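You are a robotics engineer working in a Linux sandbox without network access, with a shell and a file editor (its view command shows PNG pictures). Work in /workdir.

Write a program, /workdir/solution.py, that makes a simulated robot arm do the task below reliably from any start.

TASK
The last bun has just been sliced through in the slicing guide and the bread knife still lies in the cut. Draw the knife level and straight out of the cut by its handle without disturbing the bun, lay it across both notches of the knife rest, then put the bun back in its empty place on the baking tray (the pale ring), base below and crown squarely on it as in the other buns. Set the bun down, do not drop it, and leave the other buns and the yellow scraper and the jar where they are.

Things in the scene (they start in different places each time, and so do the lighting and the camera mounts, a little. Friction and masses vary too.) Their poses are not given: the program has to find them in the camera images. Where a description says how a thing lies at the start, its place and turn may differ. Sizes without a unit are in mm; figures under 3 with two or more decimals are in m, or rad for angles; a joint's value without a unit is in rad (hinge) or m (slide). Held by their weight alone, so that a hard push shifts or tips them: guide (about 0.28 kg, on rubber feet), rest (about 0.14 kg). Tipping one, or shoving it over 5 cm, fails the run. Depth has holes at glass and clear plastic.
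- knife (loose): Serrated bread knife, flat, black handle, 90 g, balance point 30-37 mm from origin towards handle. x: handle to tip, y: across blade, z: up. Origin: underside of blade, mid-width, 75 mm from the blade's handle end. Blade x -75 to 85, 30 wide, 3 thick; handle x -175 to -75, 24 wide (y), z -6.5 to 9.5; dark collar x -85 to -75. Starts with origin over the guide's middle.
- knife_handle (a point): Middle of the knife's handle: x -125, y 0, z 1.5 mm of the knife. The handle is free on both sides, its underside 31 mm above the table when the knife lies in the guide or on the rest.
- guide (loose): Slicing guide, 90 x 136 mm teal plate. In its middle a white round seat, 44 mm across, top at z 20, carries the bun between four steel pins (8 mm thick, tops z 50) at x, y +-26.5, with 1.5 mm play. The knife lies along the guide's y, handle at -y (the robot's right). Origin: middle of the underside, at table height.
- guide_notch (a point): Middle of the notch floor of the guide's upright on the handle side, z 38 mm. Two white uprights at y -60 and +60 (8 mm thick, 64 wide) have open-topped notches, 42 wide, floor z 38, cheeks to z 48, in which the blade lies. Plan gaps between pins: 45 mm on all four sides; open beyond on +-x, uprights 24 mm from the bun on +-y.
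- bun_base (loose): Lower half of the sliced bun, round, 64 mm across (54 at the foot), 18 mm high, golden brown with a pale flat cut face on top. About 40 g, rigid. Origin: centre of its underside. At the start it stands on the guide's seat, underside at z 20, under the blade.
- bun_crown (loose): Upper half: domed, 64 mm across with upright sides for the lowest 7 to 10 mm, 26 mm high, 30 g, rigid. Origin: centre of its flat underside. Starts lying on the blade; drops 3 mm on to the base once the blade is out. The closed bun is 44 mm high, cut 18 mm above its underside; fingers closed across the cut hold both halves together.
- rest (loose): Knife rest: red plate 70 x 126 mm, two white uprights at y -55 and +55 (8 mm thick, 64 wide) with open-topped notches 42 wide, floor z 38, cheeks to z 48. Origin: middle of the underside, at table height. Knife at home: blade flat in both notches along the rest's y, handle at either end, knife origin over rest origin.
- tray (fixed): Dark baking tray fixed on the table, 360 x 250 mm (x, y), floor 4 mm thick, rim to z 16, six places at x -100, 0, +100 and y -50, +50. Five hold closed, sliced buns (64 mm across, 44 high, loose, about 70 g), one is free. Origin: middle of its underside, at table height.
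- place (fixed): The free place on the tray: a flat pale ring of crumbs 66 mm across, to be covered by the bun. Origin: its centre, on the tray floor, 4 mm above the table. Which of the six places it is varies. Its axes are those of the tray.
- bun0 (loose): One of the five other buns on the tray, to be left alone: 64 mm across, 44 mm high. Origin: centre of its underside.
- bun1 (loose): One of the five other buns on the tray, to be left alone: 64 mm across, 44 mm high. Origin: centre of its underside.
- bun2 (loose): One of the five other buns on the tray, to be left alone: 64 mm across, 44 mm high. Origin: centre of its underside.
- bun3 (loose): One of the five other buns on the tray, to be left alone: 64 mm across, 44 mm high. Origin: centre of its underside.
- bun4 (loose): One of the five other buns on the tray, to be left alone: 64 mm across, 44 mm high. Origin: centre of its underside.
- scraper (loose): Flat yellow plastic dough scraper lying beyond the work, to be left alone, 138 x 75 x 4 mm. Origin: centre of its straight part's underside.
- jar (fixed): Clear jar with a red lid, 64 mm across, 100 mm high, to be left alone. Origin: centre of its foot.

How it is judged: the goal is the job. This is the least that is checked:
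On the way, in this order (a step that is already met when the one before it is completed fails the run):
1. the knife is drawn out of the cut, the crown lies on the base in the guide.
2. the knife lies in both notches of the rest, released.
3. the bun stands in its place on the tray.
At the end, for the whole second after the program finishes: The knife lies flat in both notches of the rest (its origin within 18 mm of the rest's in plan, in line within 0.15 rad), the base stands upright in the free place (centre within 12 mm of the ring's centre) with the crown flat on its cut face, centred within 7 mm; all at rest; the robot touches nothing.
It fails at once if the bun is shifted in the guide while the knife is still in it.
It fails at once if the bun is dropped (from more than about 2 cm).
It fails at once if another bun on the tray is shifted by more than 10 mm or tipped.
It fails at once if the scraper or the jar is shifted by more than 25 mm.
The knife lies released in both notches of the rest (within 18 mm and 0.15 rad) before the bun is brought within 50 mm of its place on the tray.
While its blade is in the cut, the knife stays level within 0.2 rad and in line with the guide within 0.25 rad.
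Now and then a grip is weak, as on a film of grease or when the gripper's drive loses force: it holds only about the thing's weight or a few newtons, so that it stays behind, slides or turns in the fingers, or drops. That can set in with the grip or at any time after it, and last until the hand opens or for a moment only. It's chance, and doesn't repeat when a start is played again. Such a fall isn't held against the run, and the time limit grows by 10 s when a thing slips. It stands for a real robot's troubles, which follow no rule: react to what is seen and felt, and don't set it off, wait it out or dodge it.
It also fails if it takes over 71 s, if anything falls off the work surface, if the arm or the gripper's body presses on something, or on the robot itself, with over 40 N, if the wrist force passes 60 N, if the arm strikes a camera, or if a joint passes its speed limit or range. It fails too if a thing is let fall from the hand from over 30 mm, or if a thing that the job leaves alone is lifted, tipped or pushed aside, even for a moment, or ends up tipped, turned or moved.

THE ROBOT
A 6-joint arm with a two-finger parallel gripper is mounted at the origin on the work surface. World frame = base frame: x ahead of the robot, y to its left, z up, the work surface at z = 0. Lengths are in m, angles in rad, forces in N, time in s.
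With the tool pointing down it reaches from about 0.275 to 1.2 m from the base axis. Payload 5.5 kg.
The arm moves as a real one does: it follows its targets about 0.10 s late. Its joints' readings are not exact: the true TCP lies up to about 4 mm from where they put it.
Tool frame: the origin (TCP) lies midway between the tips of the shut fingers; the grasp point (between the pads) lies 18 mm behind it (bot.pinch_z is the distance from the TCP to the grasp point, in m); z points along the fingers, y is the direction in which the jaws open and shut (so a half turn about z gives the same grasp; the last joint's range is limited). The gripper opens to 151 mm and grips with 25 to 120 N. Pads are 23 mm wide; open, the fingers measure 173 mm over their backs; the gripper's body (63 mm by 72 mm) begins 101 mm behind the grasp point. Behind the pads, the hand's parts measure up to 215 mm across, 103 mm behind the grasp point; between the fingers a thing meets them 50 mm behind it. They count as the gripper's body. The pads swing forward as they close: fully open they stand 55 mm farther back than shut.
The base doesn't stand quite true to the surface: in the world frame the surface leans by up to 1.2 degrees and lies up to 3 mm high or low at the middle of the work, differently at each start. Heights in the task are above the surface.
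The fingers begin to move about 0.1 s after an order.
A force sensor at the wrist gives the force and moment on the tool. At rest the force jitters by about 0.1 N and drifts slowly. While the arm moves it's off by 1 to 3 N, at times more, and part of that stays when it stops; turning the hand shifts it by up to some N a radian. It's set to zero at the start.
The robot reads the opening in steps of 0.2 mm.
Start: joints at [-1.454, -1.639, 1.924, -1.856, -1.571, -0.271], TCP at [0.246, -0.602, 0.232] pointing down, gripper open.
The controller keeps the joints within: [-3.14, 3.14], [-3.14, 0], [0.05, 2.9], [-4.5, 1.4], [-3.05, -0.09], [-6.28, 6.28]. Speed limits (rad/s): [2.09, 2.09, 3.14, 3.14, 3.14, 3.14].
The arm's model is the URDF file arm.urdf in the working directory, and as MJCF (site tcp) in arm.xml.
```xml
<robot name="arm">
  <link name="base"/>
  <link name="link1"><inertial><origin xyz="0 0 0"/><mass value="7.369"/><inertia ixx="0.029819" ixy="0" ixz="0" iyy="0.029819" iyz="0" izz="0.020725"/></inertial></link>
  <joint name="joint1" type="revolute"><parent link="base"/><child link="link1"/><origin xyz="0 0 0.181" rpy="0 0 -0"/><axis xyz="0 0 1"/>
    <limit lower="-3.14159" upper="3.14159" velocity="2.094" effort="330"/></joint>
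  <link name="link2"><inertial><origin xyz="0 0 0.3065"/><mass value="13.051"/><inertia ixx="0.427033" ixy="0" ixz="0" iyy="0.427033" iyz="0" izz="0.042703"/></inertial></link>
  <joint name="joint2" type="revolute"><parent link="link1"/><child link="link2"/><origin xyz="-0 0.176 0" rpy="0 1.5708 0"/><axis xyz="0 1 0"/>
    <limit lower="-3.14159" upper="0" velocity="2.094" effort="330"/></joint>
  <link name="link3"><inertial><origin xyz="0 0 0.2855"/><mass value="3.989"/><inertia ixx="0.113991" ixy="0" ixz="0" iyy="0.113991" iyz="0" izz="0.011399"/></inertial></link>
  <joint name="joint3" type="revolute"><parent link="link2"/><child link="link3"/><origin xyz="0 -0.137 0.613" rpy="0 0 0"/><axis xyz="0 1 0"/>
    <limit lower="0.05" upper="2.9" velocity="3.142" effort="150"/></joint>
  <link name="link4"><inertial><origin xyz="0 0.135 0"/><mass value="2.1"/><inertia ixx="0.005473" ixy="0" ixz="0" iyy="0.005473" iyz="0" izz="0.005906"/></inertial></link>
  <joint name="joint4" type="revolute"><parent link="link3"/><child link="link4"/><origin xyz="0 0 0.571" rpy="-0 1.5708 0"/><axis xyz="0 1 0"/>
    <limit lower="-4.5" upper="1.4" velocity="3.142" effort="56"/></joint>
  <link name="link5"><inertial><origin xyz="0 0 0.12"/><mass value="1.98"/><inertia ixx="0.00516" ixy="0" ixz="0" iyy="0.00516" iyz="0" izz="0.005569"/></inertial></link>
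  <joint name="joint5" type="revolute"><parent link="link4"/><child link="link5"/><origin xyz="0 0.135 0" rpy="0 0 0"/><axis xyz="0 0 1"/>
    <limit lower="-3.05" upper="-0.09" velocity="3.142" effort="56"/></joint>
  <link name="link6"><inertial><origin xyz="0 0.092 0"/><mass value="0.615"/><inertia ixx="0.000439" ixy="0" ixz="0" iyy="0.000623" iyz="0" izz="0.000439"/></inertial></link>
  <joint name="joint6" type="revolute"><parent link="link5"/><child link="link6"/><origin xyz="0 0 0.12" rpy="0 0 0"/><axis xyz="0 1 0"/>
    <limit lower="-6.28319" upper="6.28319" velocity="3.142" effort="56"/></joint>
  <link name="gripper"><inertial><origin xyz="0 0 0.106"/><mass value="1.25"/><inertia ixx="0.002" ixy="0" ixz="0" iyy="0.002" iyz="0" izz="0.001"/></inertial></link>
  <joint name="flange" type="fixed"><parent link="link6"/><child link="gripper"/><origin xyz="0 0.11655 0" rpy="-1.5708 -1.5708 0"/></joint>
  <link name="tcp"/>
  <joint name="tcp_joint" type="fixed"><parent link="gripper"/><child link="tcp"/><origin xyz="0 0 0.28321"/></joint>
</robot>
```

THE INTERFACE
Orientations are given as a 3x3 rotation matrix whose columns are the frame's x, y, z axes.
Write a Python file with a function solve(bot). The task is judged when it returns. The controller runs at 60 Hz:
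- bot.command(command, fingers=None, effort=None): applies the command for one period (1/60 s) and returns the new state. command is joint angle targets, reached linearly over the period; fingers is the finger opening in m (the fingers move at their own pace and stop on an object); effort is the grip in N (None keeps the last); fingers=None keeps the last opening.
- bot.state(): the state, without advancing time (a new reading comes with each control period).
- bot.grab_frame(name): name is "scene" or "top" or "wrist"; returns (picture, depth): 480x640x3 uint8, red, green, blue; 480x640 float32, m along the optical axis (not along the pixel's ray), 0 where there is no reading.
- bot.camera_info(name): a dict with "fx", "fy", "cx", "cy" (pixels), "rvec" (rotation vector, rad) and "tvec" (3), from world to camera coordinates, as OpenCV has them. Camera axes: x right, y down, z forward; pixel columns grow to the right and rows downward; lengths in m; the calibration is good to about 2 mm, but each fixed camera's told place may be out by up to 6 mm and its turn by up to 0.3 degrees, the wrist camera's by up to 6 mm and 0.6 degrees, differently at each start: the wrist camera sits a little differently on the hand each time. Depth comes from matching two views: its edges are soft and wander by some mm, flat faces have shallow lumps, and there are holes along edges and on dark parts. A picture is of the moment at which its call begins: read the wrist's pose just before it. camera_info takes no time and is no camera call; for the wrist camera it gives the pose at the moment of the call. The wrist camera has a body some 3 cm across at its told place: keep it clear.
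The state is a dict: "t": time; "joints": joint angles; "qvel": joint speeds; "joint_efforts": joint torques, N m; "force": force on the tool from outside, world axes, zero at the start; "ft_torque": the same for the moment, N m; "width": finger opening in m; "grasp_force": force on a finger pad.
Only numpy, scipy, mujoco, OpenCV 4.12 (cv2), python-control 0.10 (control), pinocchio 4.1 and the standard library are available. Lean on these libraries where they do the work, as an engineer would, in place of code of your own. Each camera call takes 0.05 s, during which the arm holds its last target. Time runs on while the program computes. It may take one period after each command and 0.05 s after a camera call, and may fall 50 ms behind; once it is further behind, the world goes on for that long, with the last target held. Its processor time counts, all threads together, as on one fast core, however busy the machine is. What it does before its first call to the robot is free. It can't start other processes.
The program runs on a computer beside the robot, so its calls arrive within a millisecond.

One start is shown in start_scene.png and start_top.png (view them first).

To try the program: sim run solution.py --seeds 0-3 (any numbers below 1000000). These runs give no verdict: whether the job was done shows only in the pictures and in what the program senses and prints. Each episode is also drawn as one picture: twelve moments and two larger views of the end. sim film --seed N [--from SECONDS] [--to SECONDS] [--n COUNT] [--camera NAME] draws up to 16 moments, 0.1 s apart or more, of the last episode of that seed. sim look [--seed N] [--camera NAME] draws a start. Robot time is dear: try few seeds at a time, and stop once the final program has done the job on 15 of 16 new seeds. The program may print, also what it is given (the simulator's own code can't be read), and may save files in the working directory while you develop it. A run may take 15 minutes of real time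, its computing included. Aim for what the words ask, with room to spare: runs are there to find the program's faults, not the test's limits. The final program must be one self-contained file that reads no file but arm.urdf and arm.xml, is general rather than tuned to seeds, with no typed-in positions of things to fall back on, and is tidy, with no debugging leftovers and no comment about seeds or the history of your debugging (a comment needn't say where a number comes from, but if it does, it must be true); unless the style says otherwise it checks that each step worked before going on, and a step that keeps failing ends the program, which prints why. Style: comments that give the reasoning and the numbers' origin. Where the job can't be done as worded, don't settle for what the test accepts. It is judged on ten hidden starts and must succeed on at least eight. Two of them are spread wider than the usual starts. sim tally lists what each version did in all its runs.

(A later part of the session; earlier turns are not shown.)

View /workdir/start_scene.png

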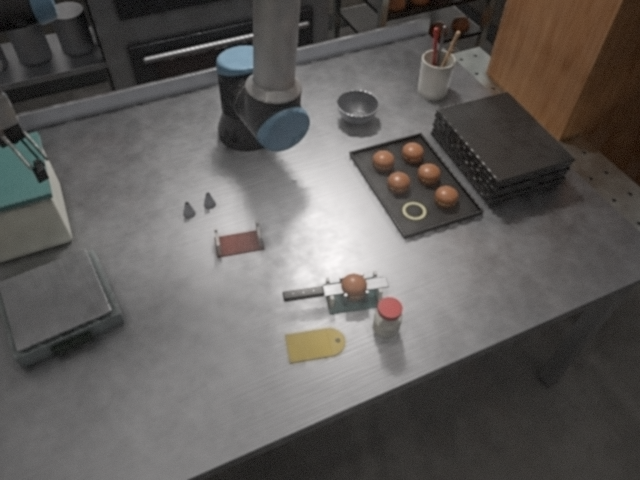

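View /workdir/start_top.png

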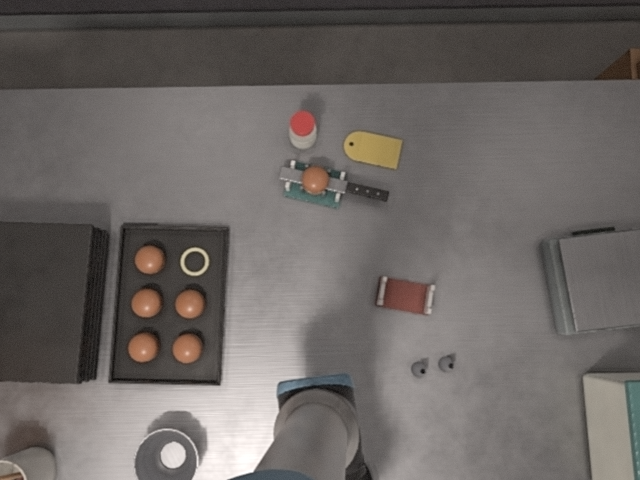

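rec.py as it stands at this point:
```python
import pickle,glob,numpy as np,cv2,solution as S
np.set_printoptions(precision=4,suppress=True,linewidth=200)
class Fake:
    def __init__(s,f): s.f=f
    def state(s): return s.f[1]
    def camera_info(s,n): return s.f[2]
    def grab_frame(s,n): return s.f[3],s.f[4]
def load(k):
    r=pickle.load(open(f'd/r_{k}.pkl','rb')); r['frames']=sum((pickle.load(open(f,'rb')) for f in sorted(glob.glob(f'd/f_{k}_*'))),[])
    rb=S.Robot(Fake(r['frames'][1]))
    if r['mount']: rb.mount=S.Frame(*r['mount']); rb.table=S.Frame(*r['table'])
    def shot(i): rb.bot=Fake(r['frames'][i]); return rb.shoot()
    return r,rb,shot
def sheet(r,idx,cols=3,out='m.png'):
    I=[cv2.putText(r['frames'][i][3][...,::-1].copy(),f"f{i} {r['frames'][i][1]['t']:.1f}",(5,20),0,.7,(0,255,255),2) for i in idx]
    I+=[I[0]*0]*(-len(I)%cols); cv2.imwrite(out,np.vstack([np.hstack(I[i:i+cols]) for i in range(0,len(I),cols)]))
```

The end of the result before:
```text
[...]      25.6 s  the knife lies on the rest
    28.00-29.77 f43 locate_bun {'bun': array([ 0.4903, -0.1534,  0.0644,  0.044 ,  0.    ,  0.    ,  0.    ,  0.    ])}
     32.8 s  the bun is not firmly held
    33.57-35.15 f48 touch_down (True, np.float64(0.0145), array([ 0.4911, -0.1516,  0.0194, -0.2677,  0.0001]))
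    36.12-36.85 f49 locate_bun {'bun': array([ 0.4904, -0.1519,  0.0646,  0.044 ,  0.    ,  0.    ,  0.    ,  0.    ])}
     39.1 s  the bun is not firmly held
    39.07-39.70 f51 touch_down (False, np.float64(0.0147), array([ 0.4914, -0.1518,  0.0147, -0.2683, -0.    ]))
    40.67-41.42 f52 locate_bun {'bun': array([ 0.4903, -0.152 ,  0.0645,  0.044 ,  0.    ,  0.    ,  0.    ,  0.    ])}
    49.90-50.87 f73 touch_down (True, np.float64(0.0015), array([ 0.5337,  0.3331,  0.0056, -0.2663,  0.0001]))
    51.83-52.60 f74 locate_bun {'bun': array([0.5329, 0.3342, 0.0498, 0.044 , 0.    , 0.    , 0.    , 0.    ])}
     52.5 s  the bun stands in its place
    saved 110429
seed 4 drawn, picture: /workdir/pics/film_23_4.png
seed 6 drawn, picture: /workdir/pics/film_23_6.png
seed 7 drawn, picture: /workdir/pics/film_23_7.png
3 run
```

```bash
cd /workdir; python - <<'E'
from rec import *
import matplotlib.pyplot as plt
fig,ax=plt.subplots(3,1,figsize=(18,10))
for a,k in zip(ax,(110429,110574,113798)):
    r,rb,shot=load(k); l=r['log']; a.plot(l[:,0],l[:,8],l[:,0],l[:,7]*1e3,l[:,0],l[:,3]); a.grid()
plt.tight_layout(); plt.savefig('m2.png',dpi=80)
I=[cv2.imread(f'pics/film_23_{s}.png')[675:] for s in (4,6,7)]; cv2.imwrite('m.png',np.vstack(I))
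E
```

View /workdir/m2.png

View /workdir/m.png

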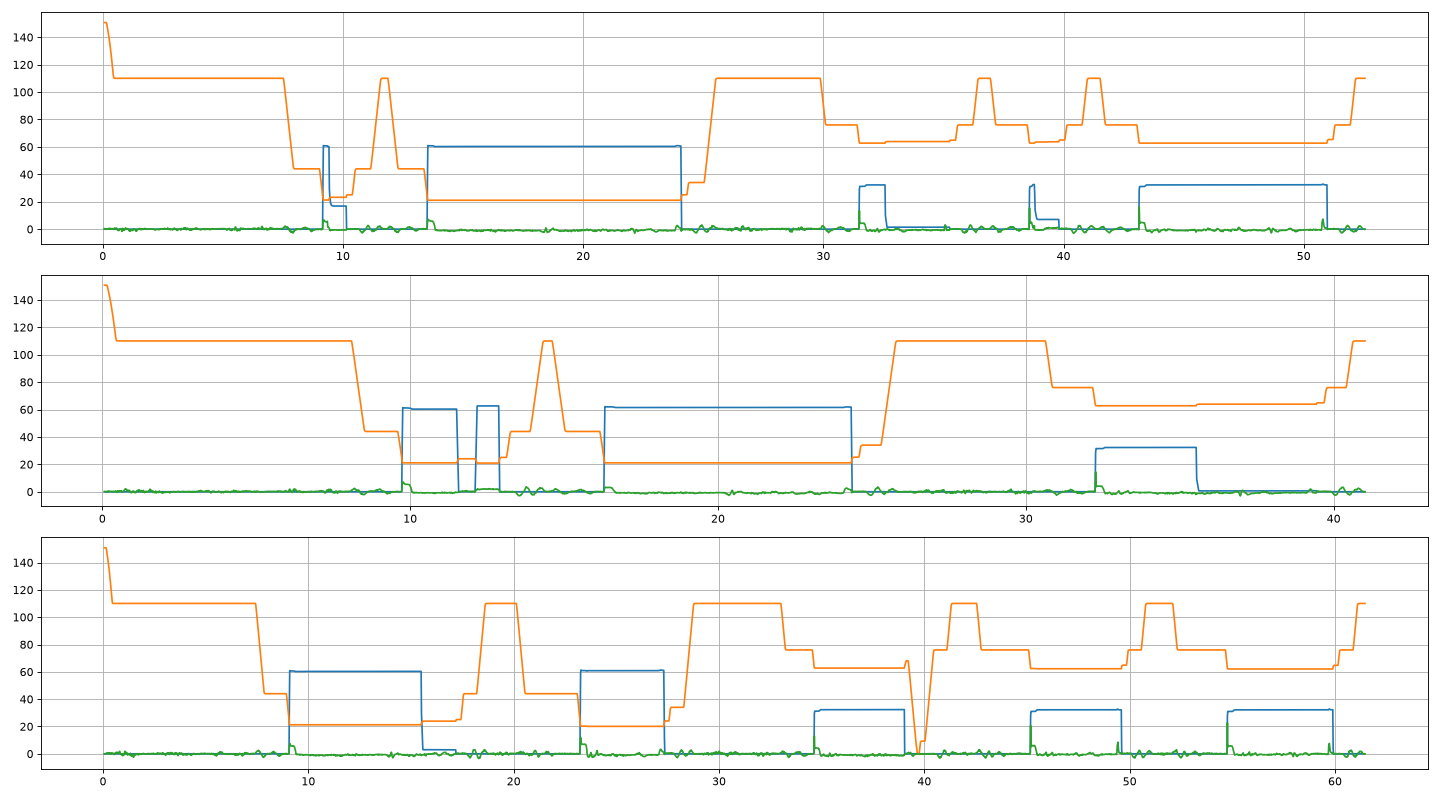

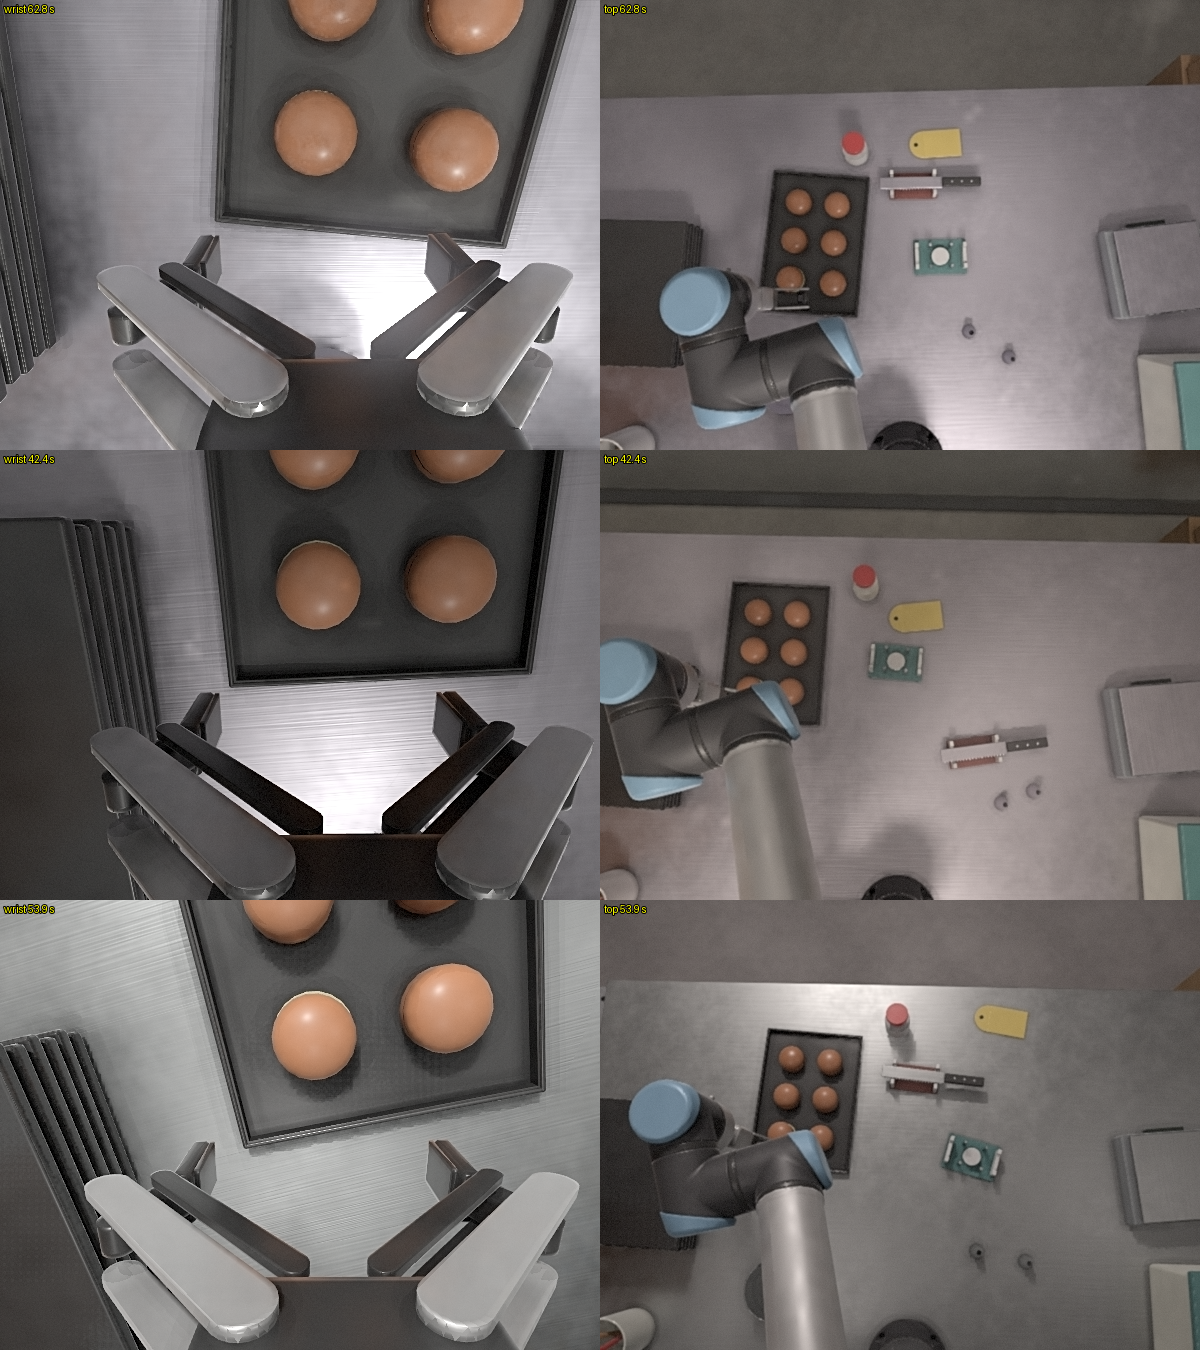

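```bash
cd /workdir; cat > probe3.py <<'E'
import pickle
def solve(bot):
    f=[(n,bot.state(),bot.camera_info(n),*bot.grab_frame(n)) for n in ('top',)]
    pickle.dump((f[0],bot.camera_info('wrist')),open('/workdir/d/top_%d.pkl'%(f[0][2]['tvec'][2]*1e5),'wb'))
E
sim run probe3.py --seeds 100-129 | tail -1
cat > t4.py <<'E'
from rec import *
import sys
class Stop(Exception): pass
ims=[]
for fn in sorted(glob.glob('d/top_*')):
    f,wi=pickle.load(open(fn,'rb'))
    class B(Fake):
        def camera_info(s,n): return wi if n=='wrist' else f[2]
    J=S.Job(B(f)); L={}
    def mv(*a,**k): L.update(sys._getframe(1).f_locals); raise Stop
    J.robot.move=mv
    try: J.survey()
    except Stop: pass
    except S.Failure as e: print(fn,'FAIL',e); ims.append(cv2.putText(f[3][...,::-1].copy(),'FAIL',(9,60),0,2,(0,0,255),3)); continue
    top=L['top']; J.guide=S.Spot(L['bun_xy'],L['yaw'],.038); J.rest=S.Spot(L['rest_xy'],L['rest_yaw'],.038); J.other_buns=L['buns']; J.map_things(top,np.zeros(2))
    J.look=lambda *a: top; S.find_stand=lambda v,r,s:r
    rooms=[]; oc=S.clearance
    try: J.plan_knife_home(); xy,yaw=J.knife_home
    except S.Failure as e: print(e); xy,yaw=J.rest.xy,J.rest.yaw
    ob=J.obstacles('rest'); held=S.Held(.03,.024,0); sh=S.knife_shape(held)+S.hand_shape(.034)
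    room=S.clearance(ob,S.pose_at(xy-.105*S.heading(yaw),.0235,yaw),sh)
    lane=min(S.clearance(J.obstacles('guide','crown'),S.pose_at(J.guide.xy-(.105+d)*S.heading(J.guide.yaw),.0235,J.guide.yaw),S.knife_shape(held)+S.hand_shape(.044 if d==0 else .024)) for d in np.linspace(0,.161,9))
    print(fn[6:-4],len(L['buns']),'guide',np.hstack(J.guide)[:3],'rest',np.hstack(J.rest)[:3],'ring',L['ring_xy'],'home',np.r_[xy-J.rest.xy,yaw-J.rest.yaw],'room %.3f lane %.3f'%(room,lane))
    im=f[3][...,::-1].copy()
    def pr(p):
        c=(np.array(p)-top.camera.p)@top.camera.R; return int(c[0]/c[2]*f[2]['fx']+f[2]['cx']),int(c[1]/c[2]*f[2]['fy']+f[2]['cy'])
    cv2.line(im,pr([*(xy-.175*S.heading(yaw)),.04]),pr([*(xy+.085*S.heading(yaw)),.04]),(255,0,0),2); cv2.circle(im,pr([*L['ring_xy'],.004]),3,(0,0,255),-1)
    cv2.line(im,pr([*J.guide.xy,.04]),pr([*(J.guide.xy-.336*S.heading(J.guide.yaw)),.04]),(0,255,0),1); ims.append(im)
ims=[cv2.resize(i[60:450,40:600],(373,260)) for i in ims]; cv2.imwrite('m.png',np.vstack([np.hstack(ims[i:i+5]) for i in range(0,30,5)]))
E
python t4.py
```

View /workdir/m.png

```text
30 run
110059 5 guide [0.5227 0.0569 2.0668] rest [0.709  0.0228 1.4246] ring [0.594  0.3905] home [0. 0. 0.] room 0.058 lane 0.062
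110606 5 guide [ 0.6191 -0.1933  1.3054] rest [ 0.4333 -0.0087  1.3807] ring [0.4883 0.2174] home [0. 0. 0.] room 0.073 lane 0.000
110699 5 guide [ 0.6142 -0.1098  1.9242] rest [ 0.4324 -0.1024  1.425 ] ring [0.6032 0.2989] home [0. 0. 0.] room 0.098 lane 0.099
111056 5 guide [ 0.6451 -0.0723  1.5183] rest [ 0.4381 -0.1046  1.7192] ring [0.4354 0.2887] home [0. 0. 0.] room 0.101 lane 0.123
111111 5 guide [ 0.5249 -0.0253  1.6992] rest [ 0.3946 -0.155   1.5921] ring [0.5717 0.3105] home [0. 0. 0.] room 0.091 lane 0.081
111159 5 guide [0.4505 0.0593 2.1816] rest [ 0.4399 -0.1453  1.4757] ring [0.5785 0.2941] home [0. 0. 0.] room 0.050 lane 0.037
111240 5 guide [ 0.5613 -0.0901  1.3066] rest [0.4334 0.0093 1.739 ] ring [0.4737 0.2689] home [0. 0. 0.] room 0.025 lane 0.081
111365 5 guide [ 0.4091 -0.1206  1.3535] rest [ 0.5261 -0.1685  1.5175] ring [0.5889 0.2877] home [0. 0. 0.] room 0.064 lane 0.068
111636 5 guide [0.5443 0.0387 1.5617] rest [ 0.689  -0.0436  1.6391] ring [0.5551 0.323 ] home [0. 0. 0.] room 0.092 lane 0.065
111771 5 guide [ 0.6153 -0.0571  1.4146] rest [0.4721 0.0023 1.5997] ring [0.5865 0.2867] home [0. 0. 0.] room 0.060 lane 0.093
111821 5 guide [ 0.4805 -0.1307  1.5086] rest [ 0.681  -0.0805  1.4869] ring [0.5301 0.3001] home [0. 0. 0.] room 0.073 lane 0.043
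111872 5 guide [ 0.6196 -0.0056  2.1156] rest [ 0.4754 -0.0241  1.4776] ring [0.6806 0.1864] home [0. 0. 0.] room 0.063 lane 0.057
111926 5 guide [ 0.4295 -0.0229  1.6802] rest [ 0.5674 -0.1388  1.6425] ring [0.6162 0.2755] home [0. 0. 0.] room 0.080 lane 0.063
112042 5 guide [ 0.564  -0.0747  1.0769] rest [ 0.4222 -0.06    1.6372] ring [0.4801 0.2012] home [0. 0. 0.] room 0.061 lane 0.041
112198 5 guide [ 0.6078 -0.0639  1.5379] rest [ 0.4599 -0.0596  1.5661] ring [0.5364 0.18  ] home [0. 0. 0.] room 0.090 lane 0.089
112277 5 guide [ 0.5384 -0.0554  1.6579] rest [ 0.4233 -0.0869  1.6695] ring [0.5963 0.1811] home [0. 0. 0.] room 0.070 lane 0.053
112294 5 guide [ 0.4527 -0.073   1.5382] rest [ 0.6078 -0.0433  1.7619] ring [0.5135 0.1925] home [0. 0. 0.] room 0.098 lane 0.095
112383 5 guide [ 0.436  -0.0195  1.3288] rest [ 0.6442 -0.1243  1.4729] ring [0.5551 0.256 ] home [0. 0. 0.] room 0.128 lane 0.051
112647 5 guide [0.5023 0.027  1.7056] rest [ 0.4219 -0.2103  1.3549] ring [0.5116 0.3781] home [0. 0. 0.] room 0.093 lane 0.038
112983 5 guide [ 0.4587 -0.1067  1.5877] rest [ 0.5938 -0.0325  1.6998] ring [0.4304 0.2668] home [0. 0. 0.] room 0.064 lane 0.071
113014 5 guide [0.493  0.0251 2.0972] rest [ 0.4392 -0.1913  1.437 ] ring [0.6552 0.2232] home [0. 0. 0.] room 0.070 lane 0.063
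113416 5 guide [ 0.4205 -0.0771  1.5459] rest [ 0.6798 -0.0541  1.5861] ring [0.492  0.2705] home [0. 0. 0.] room 0.100 lane 0.074
113532 5 guide [ 0.419  -0.1543  1.5809] rest [ 0.6151 -0.1669  1.699 ] ring [0.4733 0.3913] home [0. 0. 0.] room 0.139 lane 0.029
113559 5 guide [ 0.4242 -0.1448  1.4152] rest [0.6907 0.027  1.4263] ring [0.5931 0.2749] home [0. 0. 0.] room 0.056 lane 0.046
114019 5 guide [ 0.6467 -0.0333  1.6418] rest [ 0.5083 -0.1203  1.403 ] ring [0.5617 0.3556] home [0. 0. 0.] room 0.078 lane 0.083
114093 5 guide [ 0.6512 -0.1532  1.7181] rest [ 0.4361 -0.1103  1.6683] ring [0.6008 0.1895] home [0. 0. 0.] room 0.076 lane 0.129
114493 5 guide [ 0.432  -0.0667  1.3364] rest [0.627  0.0293 1.6216] ring [0.4969 0.35  ] home [0. 0. 0.] room 0.082 lane 0.058
114786 5 guide [ 0.5452 -0.061   1.8118] rest [ 0.4317 -0.163   1.5096] ring [0.6353 0.2423] home [0. 0. 0.] room 0.063 lane 0.071
114872 5 guide [0.5268 0.0403 2.0613] rest [ 0.7037 -0.1213  1.4829] ring [0.5276 0.332 ] home [0. 0. 0.] room 0.093 lane 0.000
114938 5 guide [ 0.4534 -0.066   1.5874] rest [ 0.6066 -0.0729  1.6656] ring [0.6321 0.3206] home [0. 0. 0.] room 0.100 lane 0.096
```

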